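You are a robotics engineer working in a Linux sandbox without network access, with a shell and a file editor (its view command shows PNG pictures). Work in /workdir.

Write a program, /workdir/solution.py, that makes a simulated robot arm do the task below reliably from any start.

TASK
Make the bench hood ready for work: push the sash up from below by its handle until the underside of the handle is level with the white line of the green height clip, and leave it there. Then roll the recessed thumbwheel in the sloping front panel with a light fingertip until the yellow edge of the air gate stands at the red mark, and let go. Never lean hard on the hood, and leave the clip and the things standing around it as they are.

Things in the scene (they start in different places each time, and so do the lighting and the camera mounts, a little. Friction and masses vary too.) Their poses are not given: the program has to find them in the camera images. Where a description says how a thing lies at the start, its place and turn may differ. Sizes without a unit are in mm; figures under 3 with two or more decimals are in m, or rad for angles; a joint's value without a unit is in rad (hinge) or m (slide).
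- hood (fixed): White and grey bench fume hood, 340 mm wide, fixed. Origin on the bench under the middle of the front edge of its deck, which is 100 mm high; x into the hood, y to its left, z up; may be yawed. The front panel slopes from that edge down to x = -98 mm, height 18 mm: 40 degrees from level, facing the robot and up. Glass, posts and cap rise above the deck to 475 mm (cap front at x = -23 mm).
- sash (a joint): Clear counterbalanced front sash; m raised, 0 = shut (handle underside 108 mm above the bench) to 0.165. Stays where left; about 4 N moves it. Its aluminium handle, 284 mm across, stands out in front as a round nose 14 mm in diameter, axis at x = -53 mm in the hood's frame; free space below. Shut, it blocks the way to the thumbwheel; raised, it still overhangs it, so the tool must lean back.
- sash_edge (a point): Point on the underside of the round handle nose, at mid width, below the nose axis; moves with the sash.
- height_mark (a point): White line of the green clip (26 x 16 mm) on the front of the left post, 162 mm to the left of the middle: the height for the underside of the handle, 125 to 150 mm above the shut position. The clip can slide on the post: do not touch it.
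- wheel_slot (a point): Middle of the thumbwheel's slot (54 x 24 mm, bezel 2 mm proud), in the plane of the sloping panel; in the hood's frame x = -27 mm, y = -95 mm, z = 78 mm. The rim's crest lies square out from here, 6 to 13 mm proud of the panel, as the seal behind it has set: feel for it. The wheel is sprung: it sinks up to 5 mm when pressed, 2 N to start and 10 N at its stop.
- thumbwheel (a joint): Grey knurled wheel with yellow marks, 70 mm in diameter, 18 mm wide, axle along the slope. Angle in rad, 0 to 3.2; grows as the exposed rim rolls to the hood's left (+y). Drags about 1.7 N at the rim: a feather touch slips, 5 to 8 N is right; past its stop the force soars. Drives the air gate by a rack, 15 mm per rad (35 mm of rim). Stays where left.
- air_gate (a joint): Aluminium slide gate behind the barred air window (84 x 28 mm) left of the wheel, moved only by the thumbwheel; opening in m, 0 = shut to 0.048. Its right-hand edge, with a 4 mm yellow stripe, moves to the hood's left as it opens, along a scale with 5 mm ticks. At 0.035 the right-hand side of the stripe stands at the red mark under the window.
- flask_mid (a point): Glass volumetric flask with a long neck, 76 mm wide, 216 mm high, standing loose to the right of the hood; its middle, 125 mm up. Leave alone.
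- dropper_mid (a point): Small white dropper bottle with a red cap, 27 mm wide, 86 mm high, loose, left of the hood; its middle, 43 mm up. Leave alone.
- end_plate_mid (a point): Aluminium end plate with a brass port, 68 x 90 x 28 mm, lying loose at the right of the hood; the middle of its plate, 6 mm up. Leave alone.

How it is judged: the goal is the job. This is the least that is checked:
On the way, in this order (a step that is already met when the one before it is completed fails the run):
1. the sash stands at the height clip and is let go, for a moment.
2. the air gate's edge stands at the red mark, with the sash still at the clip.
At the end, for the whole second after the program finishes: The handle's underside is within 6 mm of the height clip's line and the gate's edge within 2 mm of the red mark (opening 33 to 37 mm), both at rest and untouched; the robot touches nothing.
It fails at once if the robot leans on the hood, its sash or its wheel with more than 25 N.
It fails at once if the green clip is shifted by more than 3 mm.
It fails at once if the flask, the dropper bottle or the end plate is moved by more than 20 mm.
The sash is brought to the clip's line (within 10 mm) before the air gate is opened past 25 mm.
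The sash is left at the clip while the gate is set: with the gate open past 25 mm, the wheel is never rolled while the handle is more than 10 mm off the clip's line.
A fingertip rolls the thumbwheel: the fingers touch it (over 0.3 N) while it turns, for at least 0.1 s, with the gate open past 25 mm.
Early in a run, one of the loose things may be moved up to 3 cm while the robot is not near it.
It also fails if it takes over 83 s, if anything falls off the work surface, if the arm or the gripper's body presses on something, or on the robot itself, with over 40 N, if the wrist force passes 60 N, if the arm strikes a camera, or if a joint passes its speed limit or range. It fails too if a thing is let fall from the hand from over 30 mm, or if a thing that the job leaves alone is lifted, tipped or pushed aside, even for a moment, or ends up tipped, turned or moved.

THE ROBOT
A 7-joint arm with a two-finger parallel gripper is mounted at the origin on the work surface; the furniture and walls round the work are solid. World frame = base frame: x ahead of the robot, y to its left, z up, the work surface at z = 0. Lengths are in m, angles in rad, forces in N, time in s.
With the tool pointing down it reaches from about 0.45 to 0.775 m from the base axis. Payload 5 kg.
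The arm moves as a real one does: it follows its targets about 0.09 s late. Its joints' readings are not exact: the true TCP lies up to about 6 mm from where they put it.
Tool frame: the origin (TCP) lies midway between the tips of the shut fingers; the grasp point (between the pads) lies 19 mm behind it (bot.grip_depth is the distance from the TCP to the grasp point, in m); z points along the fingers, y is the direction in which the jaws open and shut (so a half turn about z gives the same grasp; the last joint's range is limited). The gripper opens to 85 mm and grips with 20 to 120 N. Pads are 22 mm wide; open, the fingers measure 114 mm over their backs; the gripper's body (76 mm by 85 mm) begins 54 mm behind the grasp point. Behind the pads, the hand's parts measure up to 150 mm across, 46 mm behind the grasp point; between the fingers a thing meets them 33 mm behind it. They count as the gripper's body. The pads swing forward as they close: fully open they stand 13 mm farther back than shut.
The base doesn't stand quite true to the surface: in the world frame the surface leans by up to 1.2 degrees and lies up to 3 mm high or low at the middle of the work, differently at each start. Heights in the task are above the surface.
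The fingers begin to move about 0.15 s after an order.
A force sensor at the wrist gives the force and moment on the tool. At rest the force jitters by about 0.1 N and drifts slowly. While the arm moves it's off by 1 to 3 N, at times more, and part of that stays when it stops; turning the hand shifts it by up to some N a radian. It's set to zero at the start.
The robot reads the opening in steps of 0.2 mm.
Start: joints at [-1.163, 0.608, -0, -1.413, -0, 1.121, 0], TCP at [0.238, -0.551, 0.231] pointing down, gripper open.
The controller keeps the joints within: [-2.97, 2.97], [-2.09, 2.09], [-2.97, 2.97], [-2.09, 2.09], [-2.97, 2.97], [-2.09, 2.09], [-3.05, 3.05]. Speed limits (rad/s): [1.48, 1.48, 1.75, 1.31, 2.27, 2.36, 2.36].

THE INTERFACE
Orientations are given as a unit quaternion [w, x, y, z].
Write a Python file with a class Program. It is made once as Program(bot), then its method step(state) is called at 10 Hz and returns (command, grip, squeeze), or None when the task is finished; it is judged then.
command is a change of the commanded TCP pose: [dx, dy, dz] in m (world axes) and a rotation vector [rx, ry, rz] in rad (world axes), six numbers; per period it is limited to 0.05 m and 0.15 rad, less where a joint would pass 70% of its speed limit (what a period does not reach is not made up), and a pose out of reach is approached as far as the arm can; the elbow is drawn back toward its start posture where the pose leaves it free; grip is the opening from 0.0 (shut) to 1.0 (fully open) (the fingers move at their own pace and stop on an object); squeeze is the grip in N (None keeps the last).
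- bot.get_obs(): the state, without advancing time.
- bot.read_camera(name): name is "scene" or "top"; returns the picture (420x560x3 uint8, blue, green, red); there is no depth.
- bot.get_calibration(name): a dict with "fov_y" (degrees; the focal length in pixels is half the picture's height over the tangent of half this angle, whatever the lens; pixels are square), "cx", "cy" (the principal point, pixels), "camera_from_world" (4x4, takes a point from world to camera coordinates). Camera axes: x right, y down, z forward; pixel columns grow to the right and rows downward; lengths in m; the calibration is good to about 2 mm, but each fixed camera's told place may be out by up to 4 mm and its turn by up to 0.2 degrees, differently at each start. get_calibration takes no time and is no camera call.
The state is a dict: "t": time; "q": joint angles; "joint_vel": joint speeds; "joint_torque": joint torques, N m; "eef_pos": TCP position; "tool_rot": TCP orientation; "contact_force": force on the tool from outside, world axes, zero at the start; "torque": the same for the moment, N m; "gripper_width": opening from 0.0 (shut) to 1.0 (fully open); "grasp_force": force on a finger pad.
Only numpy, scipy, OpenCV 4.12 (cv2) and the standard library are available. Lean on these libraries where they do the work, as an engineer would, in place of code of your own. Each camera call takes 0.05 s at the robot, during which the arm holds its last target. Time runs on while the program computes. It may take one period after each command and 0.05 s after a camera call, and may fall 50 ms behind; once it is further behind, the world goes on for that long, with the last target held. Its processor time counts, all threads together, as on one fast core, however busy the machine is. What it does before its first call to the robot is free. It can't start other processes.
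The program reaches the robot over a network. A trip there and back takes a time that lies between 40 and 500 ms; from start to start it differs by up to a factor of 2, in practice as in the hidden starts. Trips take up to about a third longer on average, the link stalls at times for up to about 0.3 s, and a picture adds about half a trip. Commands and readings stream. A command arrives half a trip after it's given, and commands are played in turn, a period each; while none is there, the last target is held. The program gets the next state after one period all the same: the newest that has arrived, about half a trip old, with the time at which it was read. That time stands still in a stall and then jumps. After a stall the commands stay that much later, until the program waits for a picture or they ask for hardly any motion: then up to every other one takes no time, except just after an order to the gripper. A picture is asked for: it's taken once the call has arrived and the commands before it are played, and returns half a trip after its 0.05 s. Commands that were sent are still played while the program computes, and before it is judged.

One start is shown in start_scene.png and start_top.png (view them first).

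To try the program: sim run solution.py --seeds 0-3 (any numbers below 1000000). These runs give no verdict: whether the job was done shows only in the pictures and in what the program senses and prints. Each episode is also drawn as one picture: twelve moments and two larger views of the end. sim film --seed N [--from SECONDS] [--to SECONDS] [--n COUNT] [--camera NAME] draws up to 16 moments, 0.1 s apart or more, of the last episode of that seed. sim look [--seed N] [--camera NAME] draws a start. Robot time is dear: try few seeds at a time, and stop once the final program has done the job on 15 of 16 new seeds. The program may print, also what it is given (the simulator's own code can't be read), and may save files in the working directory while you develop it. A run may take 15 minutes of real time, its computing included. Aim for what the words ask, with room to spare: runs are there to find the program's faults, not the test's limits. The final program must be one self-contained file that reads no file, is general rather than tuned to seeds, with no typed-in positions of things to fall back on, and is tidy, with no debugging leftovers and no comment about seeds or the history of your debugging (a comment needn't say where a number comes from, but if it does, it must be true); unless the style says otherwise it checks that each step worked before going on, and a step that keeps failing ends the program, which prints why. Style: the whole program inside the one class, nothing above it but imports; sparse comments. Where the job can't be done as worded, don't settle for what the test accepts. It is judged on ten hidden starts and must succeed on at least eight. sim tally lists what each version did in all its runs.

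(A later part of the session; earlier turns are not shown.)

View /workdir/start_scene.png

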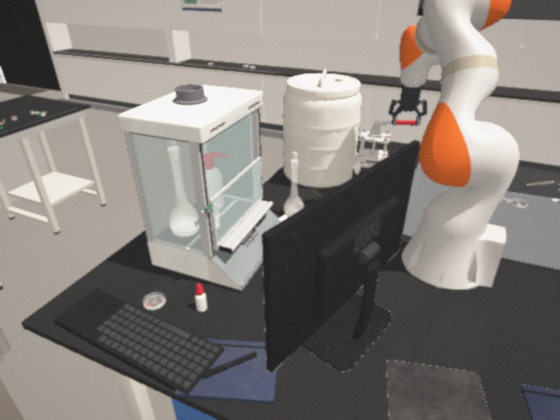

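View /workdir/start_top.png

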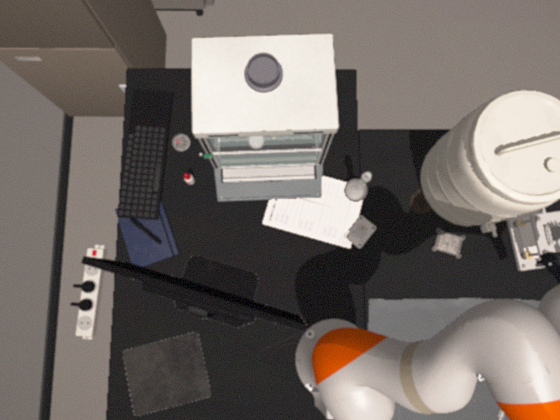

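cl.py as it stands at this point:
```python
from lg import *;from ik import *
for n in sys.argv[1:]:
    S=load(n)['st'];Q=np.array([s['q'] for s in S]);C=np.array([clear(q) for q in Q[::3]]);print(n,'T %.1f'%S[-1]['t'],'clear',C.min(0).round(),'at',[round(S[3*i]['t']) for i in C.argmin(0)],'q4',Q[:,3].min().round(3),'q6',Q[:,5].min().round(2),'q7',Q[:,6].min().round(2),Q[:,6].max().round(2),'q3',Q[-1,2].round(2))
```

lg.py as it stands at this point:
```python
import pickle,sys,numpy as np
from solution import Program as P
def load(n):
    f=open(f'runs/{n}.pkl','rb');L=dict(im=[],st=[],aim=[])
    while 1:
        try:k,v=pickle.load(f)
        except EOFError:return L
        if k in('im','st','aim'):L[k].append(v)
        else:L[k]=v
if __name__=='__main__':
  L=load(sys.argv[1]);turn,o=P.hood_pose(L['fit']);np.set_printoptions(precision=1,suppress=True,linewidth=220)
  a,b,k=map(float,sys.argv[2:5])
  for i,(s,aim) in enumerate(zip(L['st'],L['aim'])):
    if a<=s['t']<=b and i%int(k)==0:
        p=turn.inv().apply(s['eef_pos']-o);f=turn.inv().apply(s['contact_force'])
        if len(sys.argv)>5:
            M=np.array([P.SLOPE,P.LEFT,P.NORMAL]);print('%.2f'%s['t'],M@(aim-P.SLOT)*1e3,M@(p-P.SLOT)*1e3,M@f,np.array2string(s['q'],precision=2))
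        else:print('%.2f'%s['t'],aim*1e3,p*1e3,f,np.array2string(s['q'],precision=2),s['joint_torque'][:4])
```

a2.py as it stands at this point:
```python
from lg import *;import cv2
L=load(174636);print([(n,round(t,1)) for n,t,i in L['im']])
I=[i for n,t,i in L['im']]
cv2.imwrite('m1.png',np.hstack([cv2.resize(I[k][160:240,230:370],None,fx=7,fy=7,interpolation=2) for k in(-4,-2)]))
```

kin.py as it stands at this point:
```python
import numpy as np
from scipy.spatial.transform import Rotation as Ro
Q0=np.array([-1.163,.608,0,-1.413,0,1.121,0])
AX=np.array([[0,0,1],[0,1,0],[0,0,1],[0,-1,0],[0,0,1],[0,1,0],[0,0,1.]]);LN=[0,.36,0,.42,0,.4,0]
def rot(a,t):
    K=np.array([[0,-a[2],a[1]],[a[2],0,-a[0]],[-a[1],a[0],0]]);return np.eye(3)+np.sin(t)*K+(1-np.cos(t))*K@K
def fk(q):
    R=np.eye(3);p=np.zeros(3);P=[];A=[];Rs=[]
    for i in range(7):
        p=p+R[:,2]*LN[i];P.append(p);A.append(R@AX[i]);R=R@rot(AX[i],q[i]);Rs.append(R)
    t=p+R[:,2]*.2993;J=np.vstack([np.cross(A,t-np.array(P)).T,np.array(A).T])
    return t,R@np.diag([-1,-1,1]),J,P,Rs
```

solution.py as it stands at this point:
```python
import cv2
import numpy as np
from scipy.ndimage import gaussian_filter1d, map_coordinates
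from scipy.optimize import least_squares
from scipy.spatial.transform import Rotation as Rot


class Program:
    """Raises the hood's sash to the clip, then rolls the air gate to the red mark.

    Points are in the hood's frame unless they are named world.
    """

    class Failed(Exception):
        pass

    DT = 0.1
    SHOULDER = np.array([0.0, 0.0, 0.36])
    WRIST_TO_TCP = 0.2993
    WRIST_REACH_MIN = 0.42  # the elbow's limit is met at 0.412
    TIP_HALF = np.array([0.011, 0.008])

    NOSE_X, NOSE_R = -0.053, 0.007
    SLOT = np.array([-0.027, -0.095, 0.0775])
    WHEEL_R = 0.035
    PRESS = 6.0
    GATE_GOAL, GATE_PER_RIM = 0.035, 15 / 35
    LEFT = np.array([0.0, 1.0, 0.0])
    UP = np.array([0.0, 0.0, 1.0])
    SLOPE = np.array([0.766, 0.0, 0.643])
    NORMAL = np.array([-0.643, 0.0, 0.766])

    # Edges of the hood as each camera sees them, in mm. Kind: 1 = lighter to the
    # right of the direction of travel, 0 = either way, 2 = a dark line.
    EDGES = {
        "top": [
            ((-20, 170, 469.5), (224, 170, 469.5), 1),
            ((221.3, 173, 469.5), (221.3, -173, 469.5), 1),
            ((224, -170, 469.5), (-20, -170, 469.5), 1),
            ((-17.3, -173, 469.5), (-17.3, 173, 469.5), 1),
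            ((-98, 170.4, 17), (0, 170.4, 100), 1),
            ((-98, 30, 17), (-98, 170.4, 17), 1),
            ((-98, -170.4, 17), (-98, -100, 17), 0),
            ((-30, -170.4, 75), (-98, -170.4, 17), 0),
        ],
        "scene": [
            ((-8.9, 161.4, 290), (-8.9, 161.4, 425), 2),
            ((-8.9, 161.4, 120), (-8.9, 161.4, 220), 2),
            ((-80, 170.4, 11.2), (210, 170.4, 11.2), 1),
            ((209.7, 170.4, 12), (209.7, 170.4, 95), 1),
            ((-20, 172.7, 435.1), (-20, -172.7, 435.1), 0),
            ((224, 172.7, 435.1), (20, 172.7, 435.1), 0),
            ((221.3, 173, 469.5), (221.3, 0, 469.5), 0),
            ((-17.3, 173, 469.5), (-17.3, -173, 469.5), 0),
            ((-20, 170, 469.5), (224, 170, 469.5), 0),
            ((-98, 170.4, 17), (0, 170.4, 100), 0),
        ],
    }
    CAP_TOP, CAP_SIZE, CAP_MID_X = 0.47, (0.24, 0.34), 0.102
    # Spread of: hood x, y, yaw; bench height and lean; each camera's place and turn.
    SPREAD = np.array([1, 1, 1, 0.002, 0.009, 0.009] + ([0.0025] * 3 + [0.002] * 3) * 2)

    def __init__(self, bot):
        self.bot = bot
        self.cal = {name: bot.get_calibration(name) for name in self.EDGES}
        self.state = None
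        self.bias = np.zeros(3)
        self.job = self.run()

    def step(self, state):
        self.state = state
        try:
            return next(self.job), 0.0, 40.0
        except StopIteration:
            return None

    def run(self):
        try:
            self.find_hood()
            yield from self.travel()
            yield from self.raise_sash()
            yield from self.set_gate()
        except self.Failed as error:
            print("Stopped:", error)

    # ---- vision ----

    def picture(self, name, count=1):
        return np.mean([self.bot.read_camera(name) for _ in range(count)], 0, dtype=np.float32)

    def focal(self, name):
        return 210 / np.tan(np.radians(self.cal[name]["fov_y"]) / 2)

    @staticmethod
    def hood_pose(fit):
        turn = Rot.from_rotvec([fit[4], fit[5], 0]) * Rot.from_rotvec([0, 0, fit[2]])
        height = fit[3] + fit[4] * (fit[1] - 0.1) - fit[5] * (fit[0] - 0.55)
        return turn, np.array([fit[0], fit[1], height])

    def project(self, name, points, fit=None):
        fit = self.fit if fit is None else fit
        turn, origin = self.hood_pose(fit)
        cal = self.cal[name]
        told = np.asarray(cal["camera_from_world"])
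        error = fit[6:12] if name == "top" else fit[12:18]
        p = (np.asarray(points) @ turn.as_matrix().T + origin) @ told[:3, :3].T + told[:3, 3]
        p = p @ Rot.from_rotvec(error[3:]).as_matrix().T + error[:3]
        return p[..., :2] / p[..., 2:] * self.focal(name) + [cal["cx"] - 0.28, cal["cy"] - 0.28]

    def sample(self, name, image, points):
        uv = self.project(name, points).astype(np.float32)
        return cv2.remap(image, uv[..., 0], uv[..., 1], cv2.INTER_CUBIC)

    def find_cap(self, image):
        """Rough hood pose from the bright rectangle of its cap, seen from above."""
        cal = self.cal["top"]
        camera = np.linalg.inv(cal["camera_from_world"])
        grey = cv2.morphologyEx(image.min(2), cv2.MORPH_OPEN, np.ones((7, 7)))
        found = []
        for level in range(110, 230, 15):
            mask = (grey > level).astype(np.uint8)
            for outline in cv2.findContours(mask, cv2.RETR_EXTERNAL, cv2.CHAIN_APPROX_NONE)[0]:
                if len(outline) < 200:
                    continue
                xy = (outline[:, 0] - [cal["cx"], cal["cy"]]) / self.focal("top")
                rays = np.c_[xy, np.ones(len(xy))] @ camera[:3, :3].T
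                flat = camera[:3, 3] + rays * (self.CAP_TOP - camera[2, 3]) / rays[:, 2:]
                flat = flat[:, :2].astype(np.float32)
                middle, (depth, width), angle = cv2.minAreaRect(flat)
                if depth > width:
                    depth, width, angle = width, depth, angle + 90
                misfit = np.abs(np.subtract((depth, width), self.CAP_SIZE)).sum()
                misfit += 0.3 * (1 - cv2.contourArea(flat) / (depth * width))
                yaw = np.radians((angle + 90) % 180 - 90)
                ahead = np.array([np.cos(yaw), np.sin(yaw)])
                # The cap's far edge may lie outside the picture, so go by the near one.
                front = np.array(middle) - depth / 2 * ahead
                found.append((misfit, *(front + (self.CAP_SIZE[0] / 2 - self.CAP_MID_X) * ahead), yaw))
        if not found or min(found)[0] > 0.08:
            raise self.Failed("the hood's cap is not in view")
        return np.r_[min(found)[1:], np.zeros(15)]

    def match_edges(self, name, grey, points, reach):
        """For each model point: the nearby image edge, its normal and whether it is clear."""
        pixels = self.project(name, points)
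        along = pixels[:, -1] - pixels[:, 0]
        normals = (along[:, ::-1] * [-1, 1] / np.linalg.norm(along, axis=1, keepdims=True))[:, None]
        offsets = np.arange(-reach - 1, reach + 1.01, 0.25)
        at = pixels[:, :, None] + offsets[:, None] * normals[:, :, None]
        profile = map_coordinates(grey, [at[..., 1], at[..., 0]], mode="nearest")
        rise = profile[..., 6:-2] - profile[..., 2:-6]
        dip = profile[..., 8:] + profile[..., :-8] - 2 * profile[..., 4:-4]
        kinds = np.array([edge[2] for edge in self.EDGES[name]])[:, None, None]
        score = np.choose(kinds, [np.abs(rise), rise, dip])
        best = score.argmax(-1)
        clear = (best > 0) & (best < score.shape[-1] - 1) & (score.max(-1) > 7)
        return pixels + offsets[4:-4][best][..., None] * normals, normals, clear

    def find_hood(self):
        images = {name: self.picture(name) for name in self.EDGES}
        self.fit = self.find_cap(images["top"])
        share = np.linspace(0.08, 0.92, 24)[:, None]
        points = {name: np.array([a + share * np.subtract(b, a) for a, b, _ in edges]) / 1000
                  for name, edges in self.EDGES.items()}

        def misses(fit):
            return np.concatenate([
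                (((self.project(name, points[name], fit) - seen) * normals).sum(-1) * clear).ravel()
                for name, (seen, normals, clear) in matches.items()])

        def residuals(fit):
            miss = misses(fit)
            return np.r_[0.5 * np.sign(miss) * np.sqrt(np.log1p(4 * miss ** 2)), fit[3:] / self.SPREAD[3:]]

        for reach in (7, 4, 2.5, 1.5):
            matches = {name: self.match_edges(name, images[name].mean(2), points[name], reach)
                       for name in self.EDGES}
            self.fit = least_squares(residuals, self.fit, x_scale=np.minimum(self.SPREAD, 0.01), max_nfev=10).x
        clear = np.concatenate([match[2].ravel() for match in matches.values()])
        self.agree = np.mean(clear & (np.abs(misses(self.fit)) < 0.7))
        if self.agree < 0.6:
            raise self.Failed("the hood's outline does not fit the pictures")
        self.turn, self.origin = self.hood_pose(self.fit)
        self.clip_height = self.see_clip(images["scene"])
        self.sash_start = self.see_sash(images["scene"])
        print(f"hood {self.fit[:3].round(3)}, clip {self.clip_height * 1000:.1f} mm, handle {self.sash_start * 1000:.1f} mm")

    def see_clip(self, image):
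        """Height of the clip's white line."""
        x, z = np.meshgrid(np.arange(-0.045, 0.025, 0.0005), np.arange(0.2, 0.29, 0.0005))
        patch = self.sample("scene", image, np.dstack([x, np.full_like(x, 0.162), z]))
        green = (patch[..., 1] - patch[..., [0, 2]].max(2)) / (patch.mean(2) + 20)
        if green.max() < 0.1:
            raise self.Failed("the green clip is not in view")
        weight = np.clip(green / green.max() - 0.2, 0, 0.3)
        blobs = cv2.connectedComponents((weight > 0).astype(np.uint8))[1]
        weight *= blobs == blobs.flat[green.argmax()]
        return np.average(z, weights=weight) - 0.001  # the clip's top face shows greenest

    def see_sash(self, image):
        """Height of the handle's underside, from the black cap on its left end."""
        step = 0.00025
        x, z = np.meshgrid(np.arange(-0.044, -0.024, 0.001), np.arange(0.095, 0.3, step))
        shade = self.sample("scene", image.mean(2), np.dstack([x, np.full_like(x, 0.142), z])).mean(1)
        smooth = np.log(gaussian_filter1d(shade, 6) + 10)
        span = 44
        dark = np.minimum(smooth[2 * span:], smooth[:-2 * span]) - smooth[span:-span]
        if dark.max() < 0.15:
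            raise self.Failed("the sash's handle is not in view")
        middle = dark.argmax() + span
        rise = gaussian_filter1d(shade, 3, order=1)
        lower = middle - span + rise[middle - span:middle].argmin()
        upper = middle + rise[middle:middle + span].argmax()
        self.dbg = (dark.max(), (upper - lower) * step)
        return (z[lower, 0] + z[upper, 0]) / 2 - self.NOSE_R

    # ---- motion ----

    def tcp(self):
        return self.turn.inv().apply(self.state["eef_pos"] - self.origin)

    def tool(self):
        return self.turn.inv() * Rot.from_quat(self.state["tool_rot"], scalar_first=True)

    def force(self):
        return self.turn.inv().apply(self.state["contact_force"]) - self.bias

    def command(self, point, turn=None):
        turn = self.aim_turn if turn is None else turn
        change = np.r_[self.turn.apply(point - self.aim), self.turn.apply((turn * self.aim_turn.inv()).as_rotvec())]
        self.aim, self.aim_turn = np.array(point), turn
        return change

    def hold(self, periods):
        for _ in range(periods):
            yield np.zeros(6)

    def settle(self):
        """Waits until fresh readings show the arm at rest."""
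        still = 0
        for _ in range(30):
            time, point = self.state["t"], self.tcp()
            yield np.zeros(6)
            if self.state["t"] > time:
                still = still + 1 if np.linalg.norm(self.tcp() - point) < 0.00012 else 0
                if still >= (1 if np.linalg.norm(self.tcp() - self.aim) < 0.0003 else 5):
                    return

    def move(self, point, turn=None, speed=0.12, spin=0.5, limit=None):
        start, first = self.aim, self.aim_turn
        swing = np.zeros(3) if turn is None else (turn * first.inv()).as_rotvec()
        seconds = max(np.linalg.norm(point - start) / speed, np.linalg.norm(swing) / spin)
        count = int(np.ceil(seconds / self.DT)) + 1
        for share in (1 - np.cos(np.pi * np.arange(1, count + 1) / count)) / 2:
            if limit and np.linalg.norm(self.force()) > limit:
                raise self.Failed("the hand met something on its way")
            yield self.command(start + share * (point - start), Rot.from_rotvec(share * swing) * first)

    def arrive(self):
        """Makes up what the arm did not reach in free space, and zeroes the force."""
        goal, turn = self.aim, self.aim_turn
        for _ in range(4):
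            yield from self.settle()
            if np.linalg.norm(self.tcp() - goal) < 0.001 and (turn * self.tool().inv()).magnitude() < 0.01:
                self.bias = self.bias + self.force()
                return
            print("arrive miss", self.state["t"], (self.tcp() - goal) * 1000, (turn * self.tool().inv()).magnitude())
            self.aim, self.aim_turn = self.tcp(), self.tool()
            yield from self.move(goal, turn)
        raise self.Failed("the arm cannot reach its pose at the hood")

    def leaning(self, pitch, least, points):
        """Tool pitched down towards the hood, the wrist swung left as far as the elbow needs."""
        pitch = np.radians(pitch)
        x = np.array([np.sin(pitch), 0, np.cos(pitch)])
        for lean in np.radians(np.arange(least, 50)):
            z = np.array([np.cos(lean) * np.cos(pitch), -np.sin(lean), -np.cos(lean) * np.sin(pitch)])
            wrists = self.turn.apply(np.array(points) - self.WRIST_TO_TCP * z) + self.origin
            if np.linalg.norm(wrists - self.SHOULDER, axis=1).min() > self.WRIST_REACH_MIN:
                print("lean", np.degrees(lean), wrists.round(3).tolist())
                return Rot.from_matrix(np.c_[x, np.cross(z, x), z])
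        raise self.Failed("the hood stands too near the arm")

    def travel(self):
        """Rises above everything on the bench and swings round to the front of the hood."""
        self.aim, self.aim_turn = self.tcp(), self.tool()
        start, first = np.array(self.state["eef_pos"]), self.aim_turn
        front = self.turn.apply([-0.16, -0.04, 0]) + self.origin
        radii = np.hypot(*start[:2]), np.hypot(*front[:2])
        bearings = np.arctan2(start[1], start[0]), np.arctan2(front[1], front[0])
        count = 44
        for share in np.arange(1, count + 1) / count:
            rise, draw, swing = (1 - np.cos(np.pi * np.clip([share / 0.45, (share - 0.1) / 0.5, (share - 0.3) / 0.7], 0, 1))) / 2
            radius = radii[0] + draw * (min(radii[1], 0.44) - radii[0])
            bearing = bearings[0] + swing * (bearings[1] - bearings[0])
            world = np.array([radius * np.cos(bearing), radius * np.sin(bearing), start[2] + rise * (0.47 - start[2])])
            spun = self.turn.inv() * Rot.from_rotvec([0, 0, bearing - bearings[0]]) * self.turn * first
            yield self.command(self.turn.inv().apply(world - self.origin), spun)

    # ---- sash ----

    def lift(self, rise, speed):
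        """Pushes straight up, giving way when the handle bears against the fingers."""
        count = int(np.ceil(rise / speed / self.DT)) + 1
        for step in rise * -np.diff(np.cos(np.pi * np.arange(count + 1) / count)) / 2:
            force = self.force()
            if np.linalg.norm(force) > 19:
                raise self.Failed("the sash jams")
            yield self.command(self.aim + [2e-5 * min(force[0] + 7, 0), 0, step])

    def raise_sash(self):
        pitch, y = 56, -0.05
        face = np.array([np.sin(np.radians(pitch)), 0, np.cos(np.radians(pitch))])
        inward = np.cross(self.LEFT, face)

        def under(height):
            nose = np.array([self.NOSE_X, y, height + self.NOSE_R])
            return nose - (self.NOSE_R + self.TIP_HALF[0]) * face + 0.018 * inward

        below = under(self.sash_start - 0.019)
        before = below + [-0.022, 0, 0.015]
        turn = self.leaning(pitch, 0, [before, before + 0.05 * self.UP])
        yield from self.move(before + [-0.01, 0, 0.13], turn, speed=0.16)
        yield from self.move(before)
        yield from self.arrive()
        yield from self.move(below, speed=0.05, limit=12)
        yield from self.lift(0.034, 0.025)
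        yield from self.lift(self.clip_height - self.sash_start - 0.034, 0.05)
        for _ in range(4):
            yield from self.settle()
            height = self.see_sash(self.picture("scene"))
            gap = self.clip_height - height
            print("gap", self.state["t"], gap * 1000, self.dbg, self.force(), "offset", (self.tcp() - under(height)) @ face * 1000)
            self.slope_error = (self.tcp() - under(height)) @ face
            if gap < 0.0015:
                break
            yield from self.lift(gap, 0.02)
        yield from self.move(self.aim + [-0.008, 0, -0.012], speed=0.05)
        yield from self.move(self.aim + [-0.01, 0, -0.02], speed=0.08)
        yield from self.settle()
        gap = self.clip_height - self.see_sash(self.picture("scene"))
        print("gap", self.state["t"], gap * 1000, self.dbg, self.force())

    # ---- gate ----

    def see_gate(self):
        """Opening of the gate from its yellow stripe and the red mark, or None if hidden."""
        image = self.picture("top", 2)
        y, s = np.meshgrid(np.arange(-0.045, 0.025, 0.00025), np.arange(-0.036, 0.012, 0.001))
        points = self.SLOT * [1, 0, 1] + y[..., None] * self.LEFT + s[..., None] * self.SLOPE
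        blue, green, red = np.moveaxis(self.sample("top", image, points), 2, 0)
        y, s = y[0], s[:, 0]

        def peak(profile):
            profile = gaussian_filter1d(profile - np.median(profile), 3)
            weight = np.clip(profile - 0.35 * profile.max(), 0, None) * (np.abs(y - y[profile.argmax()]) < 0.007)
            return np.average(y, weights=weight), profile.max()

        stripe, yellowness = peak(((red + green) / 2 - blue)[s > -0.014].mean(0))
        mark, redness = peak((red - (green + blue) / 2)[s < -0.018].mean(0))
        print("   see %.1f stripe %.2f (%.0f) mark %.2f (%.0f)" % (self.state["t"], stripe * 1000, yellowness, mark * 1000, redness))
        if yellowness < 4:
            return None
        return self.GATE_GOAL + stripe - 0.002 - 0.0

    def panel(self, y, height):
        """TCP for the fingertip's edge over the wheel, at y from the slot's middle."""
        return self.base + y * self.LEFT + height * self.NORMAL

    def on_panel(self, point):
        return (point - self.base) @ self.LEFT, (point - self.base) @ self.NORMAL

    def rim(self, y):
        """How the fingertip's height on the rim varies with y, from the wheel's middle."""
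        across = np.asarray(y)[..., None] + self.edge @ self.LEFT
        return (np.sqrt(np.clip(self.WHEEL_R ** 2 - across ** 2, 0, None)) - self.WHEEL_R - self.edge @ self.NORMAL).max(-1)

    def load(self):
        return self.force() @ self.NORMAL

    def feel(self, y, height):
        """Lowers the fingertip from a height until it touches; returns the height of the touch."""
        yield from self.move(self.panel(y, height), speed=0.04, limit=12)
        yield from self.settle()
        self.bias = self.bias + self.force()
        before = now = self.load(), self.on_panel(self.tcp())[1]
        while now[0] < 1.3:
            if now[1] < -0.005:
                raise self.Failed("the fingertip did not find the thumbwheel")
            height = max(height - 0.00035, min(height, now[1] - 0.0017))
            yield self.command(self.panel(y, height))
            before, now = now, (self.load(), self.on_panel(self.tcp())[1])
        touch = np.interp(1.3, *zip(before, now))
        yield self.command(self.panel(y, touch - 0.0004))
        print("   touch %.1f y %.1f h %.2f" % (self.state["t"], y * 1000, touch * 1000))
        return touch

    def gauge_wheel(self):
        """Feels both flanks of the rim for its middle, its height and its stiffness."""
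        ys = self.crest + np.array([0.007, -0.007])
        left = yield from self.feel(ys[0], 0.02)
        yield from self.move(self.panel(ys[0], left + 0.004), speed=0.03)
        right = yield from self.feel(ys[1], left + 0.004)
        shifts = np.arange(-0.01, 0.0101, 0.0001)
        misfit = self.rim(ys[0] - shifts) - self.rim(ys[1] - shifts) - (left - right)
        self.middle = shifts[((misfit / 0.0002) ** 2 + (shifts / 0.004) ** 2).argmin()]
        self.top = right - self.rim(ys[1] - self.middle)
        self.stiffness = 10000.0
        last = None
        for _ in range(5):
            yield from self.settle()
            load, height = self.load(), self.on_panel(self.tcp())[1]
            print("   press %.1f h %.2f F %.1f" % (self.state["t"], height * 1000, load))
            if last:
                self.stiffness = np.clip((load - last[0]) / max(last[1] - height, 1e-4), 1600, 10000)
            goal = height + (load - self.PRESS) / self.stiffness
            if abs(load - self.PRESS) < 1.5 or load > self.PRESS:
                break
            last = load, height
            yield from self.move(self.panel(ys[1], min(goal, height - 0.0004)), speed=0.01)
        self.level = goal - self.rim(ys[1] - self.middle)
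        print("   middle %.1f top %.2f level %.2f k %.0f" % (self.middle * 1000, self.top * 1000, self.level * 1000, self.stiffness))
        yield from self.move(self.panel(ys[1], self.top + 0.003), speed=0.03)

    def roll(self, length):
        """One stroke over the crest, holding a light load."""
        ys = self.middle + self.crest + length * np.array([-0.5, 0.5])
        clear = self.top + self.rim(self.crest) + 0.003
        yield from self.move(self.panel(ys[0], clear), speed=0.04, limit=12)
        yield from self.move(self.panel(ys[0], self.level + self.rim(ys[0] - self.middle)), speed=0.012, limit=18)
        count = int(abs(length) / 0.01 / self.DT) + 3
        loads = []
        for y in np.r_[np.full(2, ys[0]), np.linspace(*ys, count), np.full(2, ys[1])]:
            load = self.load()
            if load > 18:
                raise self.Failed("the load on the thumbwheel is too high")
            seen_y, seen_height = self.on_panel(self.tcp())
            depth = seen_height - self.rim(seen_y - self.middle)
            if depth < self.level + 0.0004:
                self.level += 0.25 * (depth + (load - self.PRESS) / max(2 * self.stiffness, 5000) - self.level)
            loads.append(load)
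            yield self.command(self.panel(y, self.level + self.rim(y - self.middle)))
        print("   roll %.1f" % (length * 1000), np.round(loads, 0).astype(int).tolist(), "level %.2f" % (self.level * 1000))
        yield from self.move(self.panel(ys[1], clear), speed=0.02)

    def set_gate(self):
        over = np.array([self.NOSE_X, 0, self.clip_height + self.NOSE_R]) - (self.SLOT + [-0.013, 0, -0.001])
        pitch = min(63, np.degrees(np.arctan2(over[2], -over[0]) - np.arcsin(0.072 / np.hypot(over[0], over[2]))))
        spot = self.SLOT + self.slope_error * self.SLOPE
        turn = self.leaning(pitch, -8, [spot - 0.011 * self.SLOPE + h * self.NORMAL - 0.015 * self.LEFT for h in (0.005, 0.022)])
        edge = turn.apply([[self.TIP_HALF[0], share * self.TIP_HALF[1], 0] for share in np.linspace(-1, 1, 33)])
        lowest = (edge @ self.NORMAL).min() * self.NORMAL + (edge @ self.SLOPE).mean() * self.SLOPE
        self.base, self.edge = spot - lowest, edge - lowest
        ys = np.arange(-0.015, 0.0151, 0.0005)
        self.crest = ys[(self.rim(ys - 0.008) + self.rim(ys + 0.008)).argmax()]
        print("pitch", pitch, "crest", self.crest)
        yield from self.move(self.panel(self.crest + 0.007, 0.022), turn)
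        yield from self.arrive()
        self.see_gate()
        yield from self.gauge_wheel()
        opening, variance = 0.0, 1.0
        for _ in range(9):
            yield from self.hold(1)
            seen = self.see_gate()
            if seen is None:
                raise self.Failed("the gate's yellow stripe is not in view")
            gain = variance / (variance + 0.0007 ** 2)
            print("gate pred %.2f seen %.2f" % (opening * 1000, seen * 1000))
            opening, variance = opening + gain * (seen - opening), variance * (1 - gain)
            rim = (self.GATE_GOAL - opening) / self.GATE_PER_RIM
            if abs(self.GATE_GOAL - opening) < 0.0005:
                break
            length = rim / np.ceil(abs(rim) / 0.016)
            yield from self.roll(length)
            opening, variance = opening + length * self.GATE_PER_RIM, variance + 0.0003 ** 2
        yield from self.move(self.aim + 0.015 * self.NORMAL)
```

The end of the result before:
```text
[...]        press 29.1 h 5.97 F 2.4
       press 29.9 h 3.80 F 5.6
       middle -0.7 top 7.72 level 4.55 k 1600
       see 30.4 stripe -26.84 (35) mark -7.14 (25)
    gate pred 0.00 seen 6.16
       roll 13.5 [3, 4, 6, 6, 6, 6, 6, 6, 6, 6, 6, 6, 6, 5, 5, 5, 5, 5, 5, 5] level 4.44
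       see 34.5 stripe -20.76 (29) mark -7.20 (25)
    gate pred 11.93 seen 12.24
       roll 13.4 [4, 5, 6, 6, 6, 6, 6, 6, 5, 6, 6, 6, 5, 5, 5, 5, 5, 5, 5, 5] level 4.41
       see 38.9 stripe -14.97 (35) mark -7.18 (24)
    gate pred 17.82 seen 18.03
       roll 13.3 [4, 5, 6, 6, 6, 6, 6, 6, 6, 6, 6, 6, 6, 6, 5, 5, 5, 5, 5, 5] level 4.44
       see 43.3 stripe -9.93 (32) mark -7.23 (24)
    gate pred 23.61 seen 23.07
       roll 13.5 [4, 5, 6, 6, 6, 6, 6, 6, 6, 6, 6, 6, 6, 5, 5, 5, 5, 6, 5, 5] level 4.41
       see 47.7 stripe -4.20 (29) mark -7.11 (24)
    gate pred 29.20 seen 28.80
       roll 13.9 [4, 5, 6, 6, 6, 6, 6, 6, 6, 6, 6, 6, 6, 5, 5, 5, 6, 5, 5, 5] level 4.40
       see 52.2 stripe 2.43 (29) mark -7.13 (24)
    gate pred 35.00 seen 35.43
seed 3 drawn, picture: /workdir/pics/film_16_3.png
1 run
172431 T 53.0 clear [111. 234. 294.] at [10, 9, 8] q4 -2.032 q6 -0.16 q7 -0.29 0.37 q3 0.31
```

```bash
cd /workdir; sed -i 's/stripe - 0.002 - 0.0$/stripe - 0.002 - mark/' solution.py; cat solution.py wrap.txt > dev.py; sim run dev.py --seeds 0-2; python3 cl.py 174636 165246 178839
```

```text
seed 0: ran (27.99 s, 0.19 s of it while the program computed)
  peaks (forces smoothed over 0.04 s; joint_speed as a share of its limit): {'wrist_N': 14.17, 'joint_speed': 0.66}
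  printed:
    log 174636
    hood [ 0.55   0.168 -0.148], clip 245.0 mm, handle 116.5 mm
    lean 23.0 [[0.328, 0.265, 0.324], [0.328, 0.265, 0.374]]
    gap 13.8417 31.34501801345288 (np.float32(0.94687843), np.float64(0.014750000000000001)) [-4.21155411 -2.54261151 -4.24770711] offset 6.564140373314348
    gap 16.6833 -0.27998198654713424 (np.float32(0.8519764), np.float64(0.0145)) [-4.20833609 -3.04305339 -4.47249118] offset 6.387769493393536
    gap 18.3083 -0.27998198654713424 (np.float32(0.8551183), np.float64(0.0145)) [ 0.04809872 -0.10106094  0.45584927]
    lean 22.0 [[0.386, 0.191, 0.323], [0.375, 0.193, 0.336]]
    pitch 61.6079791081775 crest -0.007499999999999993
       see 20.3 stripe -36.06 (24) mark 23.63 (1)
       touch 26.1 y -0.5 h 7.10
    Stopped: the hand met something on its way
seed 1: ran (52.56 s, 0.34 s of it while the program computed)
  peaks (forces smoothed over 0.04 s; joint_speed as a share of its limit): {'wrist_N': 6.07, 'joint_speed': 0.68}
  printed:
    log 165246
    hood [0.581 0.194 0.131], clip 241.0 mm, handle 110.8 mm
    lean 25.0 [[0.346, 0.239, 0.314], [0.346, 0.239, 0.364]]
    gap 13.55 25.47903425739137 (np.float32(0.8559494), np.float64(0.016)) [-2.8250859  -1.35346028 -3.75576018] offset 3.279606359203262
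    gap 15.9083 -0.020965742608652915 (np.float32(0.8815365), np.float64(0.0155)) [-3.40341694 -0.98260384 -4.12076562] offset 3.2283255863099196
    gap 17.3917 -0.020965742608652915 (np.float32(0.8882103), np.float64(0.0155)) [0.42211743 0.31833387 0.02280781]
    lean 11.0 [[0.415, 0.118, 0.332], [0.404, 0.117, 0.345]]
    pitch 60.91367869543298 crest -0.006499999999999992
       see 19.1 stripe -36.58 (27) mark -38.75 (2)
       touch 24.3 y 0.5 h 6.85
       touch 26.7 y -13.5 h 7.91
       press 27.0 h 7.52 F 1.9
       press 27.5 h 7.13 F 2.5
       press 28.2 h 5.16 F 4.9
       middle -1.7 top 8.14 level 4.70 k 1600
       see 28.7 stripe -36.52 (28) mark -8.21 (20)
    gate pred 0.00 seen 4.69
       roll 14.1 [4, 5, 6, 6, 6, 6, 6, 6, 5, 6, 6, 6, 6, 6, 6, 6, 6, 6, 6, 6, 6] level 4.82
       see 32.8 stripe -30.96 (32) mark -8.00 (20)
    gate pred 10.75 seen 10.04
       roll 14.4 [4, 5, 6, 6, 6, 6, 6, 6, 5, 5, 6, 6, 6, 6, 6, 6, 5, 6, 6, 6, 6] level 4.94
       see 37.2 stripe -24.77 (30) mark -8.10 (19)
    gate pred 16.53 seen 16.33
       roll 14.4 [4, 5, 6, 6, 6, 5, 6, 6, 5, 5, 5, 6, 5, 5, 6, 6, 6, 5, 6, 5, 5] level 4.91
       see 41.6 stripe -18.49 (30) mark -7.97 (20)
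    gate pred 22.63 seen 22.48
       roll 14.5 [4, 5, 5, 6, 6, 5, 6, 6, 6, 6, 5, 5, 5, 5, 5, 5, 5, 5, 6, 6, 6] level 4.91
       see 46.0 stripe -12.59 (24) mark -7.92 (20)
    gate pred 28.79 seen 28.33
       roll 14.9 [4, 5, 6, 6, 5, 6, 6, 6, 6, 6, 6, 5, 6, 6, 6, 6, 6, 5, 5, 5, 6] level 4.96
       see 50.3 stripe -6.04 (30) mark -7.86 (20)
    gate pred 35.00 seen 34.82
seed 2: ran (54.31 s, 0.28 s of it while the program computed)
  peaks (forces smoothed over 0.04 s; joint_speed as a share of its limit): {'wrist_N': 6.3, 'joint_speed': 0.64}
  printed:
    log 178839
    hood [ 0.573  0.235 -0.123], clip 248.0 mm, handle 117.8 mm
    lean 11.0 [[0.329, 0.267, 0.338], [0.328, 0.266, 0.388]]
    gap 13.8167 27.339989463985027 (np.float32(1.3820729), np.float64(0.01525)) [-1.41602417 -1.31598581 -3.27562005] offset 4.4185094766113355
    gap 16.3083 0.21498946398501584 (np.float32(1.3390739), np.float64(0.0155)) [-1.76558752 -0.86811757 -3.88091541] offset 4.5155642702814225
    gap 17.875 0.21498946398501584 (np.float32(1.3479533), np.float64(0.0155)) [0.06449466 0.25913574 0.40519456]
    lean 8.0 [[0.389, 0.183, 0.337], [0.378, 0.185, 0.35]]
    pitch 62.107043080786134 crest -0.00449999999999999
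       see 19.8 stripe -34.11 (19) mark -20.86 (1)
       touch 25.6 y 2.5 h 5.18
       touch 28.0 y -11.5 h 6.50
       press 28.4 h 6.11 F 1.6
       press 28.9 h 5.71 F 2.0
       press 29.7 h 3.23 F 5.7
       middle -1.7 top 6.55 level 3.10 k 1600
       see 30.2 stripe -34.01 (15) mark -9.07 (4)
    gate pred 0.00 seen 8.06
       roll 15.7 [3, 5, 5, 6, 5, 6, 6, 6, 6, 6, 6, 6, 6, 6, 6, 6, 5, 6, 6, 6, 6, 6] level 3.12
       see 34.6 stripe -27.49 (9) mark -3.18 (2)
    gate pred 14.79 seen 8.69
       roll 13.7 [4, 5, 5, 6, 6, 6, 6, 5, 5, 5, 6, 6, 6, 6, 5, 6, 6, 5, 6, 6] level 3.08
       see 39.0 stripe -21.56 (15) mark -10.42 (3)
    gate pred 17.36 seen 21.85
       roll 12.2 [3, 4, 5, 5, 5, 5, 5, 5, 6, 6, 5, 6, 6, 6, 6, 6, 6, 6, 6] level 3.04
       see 43.4 stripe -16.91 (19) mark -8.01 (6)
    gate pred 24.50 seen 24.10
       roll 12.4 [4, 5, 5, 5, 6, 5, 6, 6, 5, 6, 6, 5, 6, 6, 5, 6, 6, 6, 6] level 2.98
       see 47.8 stripe -11.56 (23) mark -7.94 (8)
    gate pred 29.68 seen 29.38
       roll 12.7 [4, 5, 6, 6, 6, 6, 6, 5, 6, 6, 6, 5, 5, 5, 6, 6, 6, 6, 6] level 2.95
       see 52.0 stripe -6.40 (28) mark -8.00 (10)
    gate pred 35.00 seen 34.60
seed 0 drawn, picture: /workdir/pics/film_19_0.png
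seed 1 drawn, picture: /workdir/pics/film_19_1.png
seed 2 drawn, picture: /workdir/pics/film_19_2.png
3 run
174636 T 26.4 clear [ 95. 110. 129.] at [10, 9, 8] q4 -2.069 q6 0.47 q7 -0.0 2.01 q3 -0.37
165246 T 51.1 clear [ 90. 127. 154.] at [9, 9, 7] q4 -2.075 q6 0.01 q7 -0.0 1.95 q3 -0.47
178839 T 52.9 clear [ 99. 105. 131.] at [52, 9, 8] q4 -2.064 q6 0.14 q7 -0.0 2.05 q3 -0.54
```

```bash
cd /workdir; cat > a2.py <<'E'
from lg import *;import cv2
R=[]
for n in sys.argv[1:]:
    L=load(n);p=P.__new__(P);p.cal=L['cal'];p.fit=L['fit']
    I=[i for n,t,i in L['im'] if n=='top'][1:];I=[np.mean(I[k:k+2],0).astype(np.uint8) for k in range(0,len(I),2)]
    u,v=p.project('top',np.array([-.035,-.02,.07])).astype(int)
    r=[cv2.resize(np.clip(i[v-22:v+28,u-35:u+35]*1.5,0,255).astype(np.uint8),None,fx=7,fy=7,interpolation=0) for i in [I[0],I[min(1,len(I)-1)],I[len(I)//2],I[-1]]]
    R.append(np.hstack(r))
cv2.imwrite('m1.png',np.vstack(R))
E
python3 a2.py 174636 165246 178839 172431; python3 lg.py 174636 25 28 1 n | cut -c1-70
```

View /workdir/m1.png

```text
25.07 [-4.4 -0.5 13.3] [-4.4 -0.5 15. ] [-0.9 -0.4  0. ] [ 0.78  0.69 
25.18 [-4.4 -0.5 13. ] [-4.4 -0.5 14.7] [-1.2 -0.4  0. ] [ 0.78  0.7  
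25.27 [-4.4 -0.5 12.7] [-4.4 -0.5 14.4] [-1.  -0.4  0.2] [ 0.78  0.7  
25.38 [-4.4 -0.5 12.3] [-4.4 -0.5 14. ] [-1.2 -0.3 -0.2] [ 0.78  0.7  
25.48 [-4.4 -0.5 12. ] [-4.4 -0.5 13.6] [-0.8 -0.2  0.3] [ 0.78  0.7  
25.58 [-4.4 -0.5 11.6] [-4.4 -0.5 13.3] [-0.7 -0.3 -0.4] [ 0.78  0.7  
25.67 [-4.4 -0.5 11.3] [-4.4 -0.5 13. ] [-0.7 -0.4  0.1] [ 0.78  0.7  
25.78 [-4.4 -0.5 11. ] [-4.4 -0.5 12.6] [-0.5 -0.1  0.4] [ 0.79  0.7  
25.88 [-4.4 -0.5 10.6] [-4.4 -0.5 12.3] [-0.8 -0.3  0.9] [ 0.79  0.7  
25.97 [-4.4 -0.5 11.8] [-4.4 -0.5 12. ] [-0.8 -0.5  3. ] [ 0.79  0.71 
26.08 [-4.4 -0.5 12.9] [-4.4 -0.6 11.6] [-1.1  0.1  6.7] [ 0.79  0.71 
26.17 [-4.4 -0.5 15.2] [-4.4 -0.6 11.4] [-1.3  0.2  9.5] [ 0.79  0.71 
26.27 [-4.4 -0.5 16.3] [-4.5 -0.6 11.1] [-2.2  0.6 13.5] [ 0.79  0.71 
26.38 [-4.4 -0.5 16.3] [-4.5 -0.6 11.1] [-1.6  0.7 12.4] [ 0.79  0.71
```

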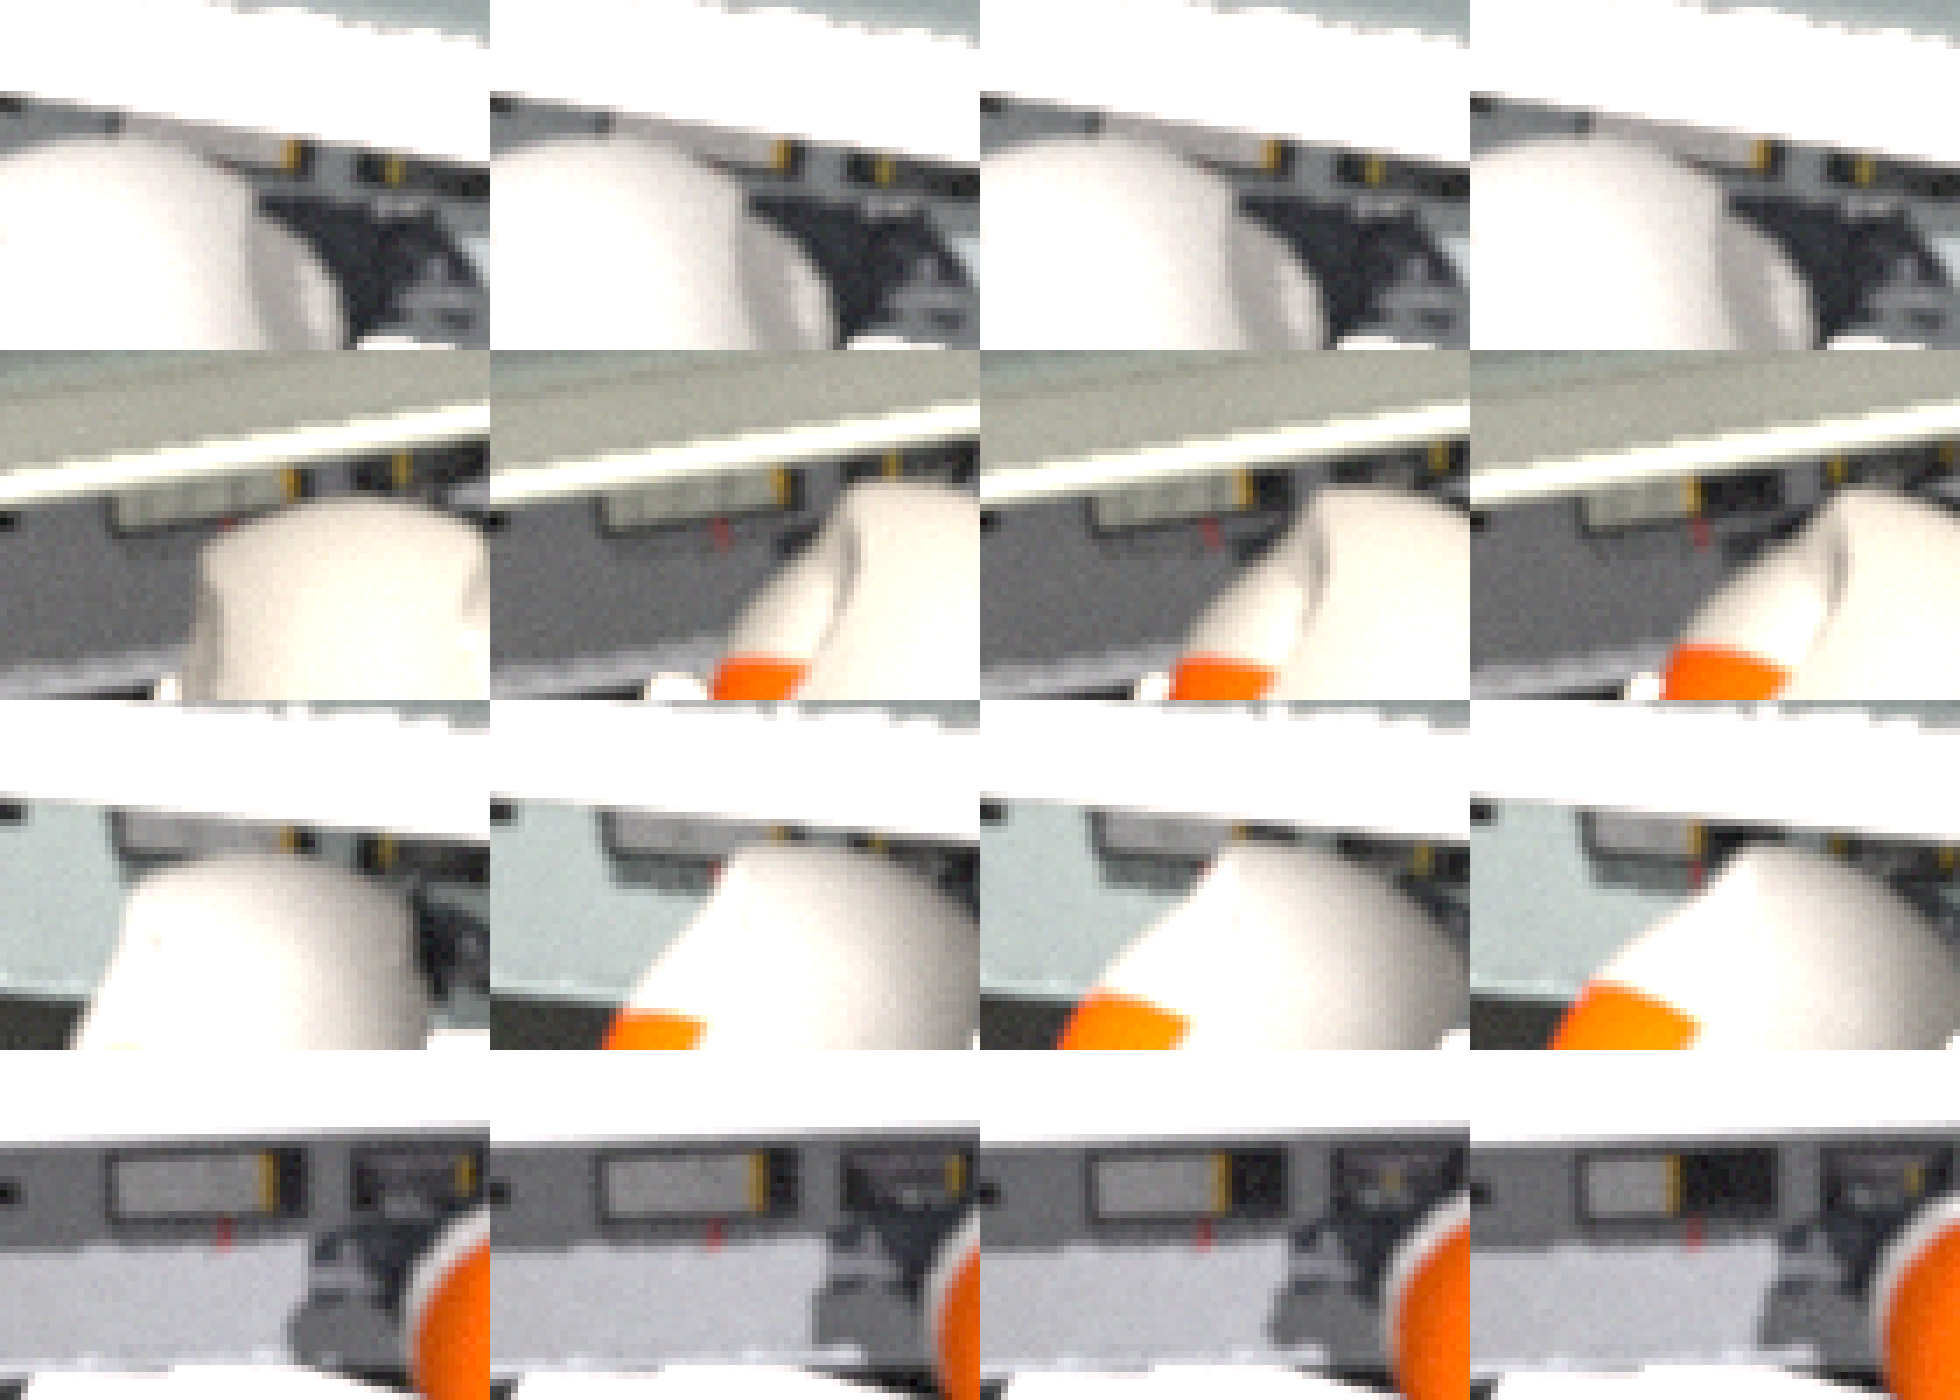

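```bash
cd /workdir; cat > a3.py <<'E'
from lg import *;import cv2;from kin import fk
R=[]
for n in sys.argv[1:]:
    L=load(n);p=P.__new__(P);p.cal=L['cal'];p.fit=L['fit'];turn,o=P.hood_pose(p.fit);cam=np.linalg.inv(p.cal['top']['camera_from_world'])[:3,3]
    I=[(t,i) for n,t,i in L['im'] if n=='top'][1:];row=[]
    for t,im in (I[0],I[-1]):
        s=[s for s in L['st'] if s['t']>t+.3];s=s[0] if s else L['st'][-1];w=fk(s['q'])[3][5]
        y,sl=np.meshgrid(np.arange(.12,-.16,-.0003),np.arange(.02,-.08,-.0003));pts=P.SLOT*[1,0,1]+y[...,None]*P.LEFT+sl[...,None]*P.SLOPE
        a=p.sample('top',im,pts);d=turn.apply(pts.reshape(-1,3))+o-cam;d/=np.linalg.norm(d,axis=1,keepdims=True);D=np.linalg.norm(np.cross(w-cam,d),axis=1).reshape(y.shape)
        for r,c in((.06,(0,255,0)),(.07,(0,0,255)),(.08,(255,0,0))):a[abs(D-r)<.00015]=c
        row.append(a)
    R.append(np.hstack(row))
cv2.imwrite('m1.png',np.vstack(R))
E
python3 a3.py 174636 165246 178839 172431
```

View /workdir/m1.png

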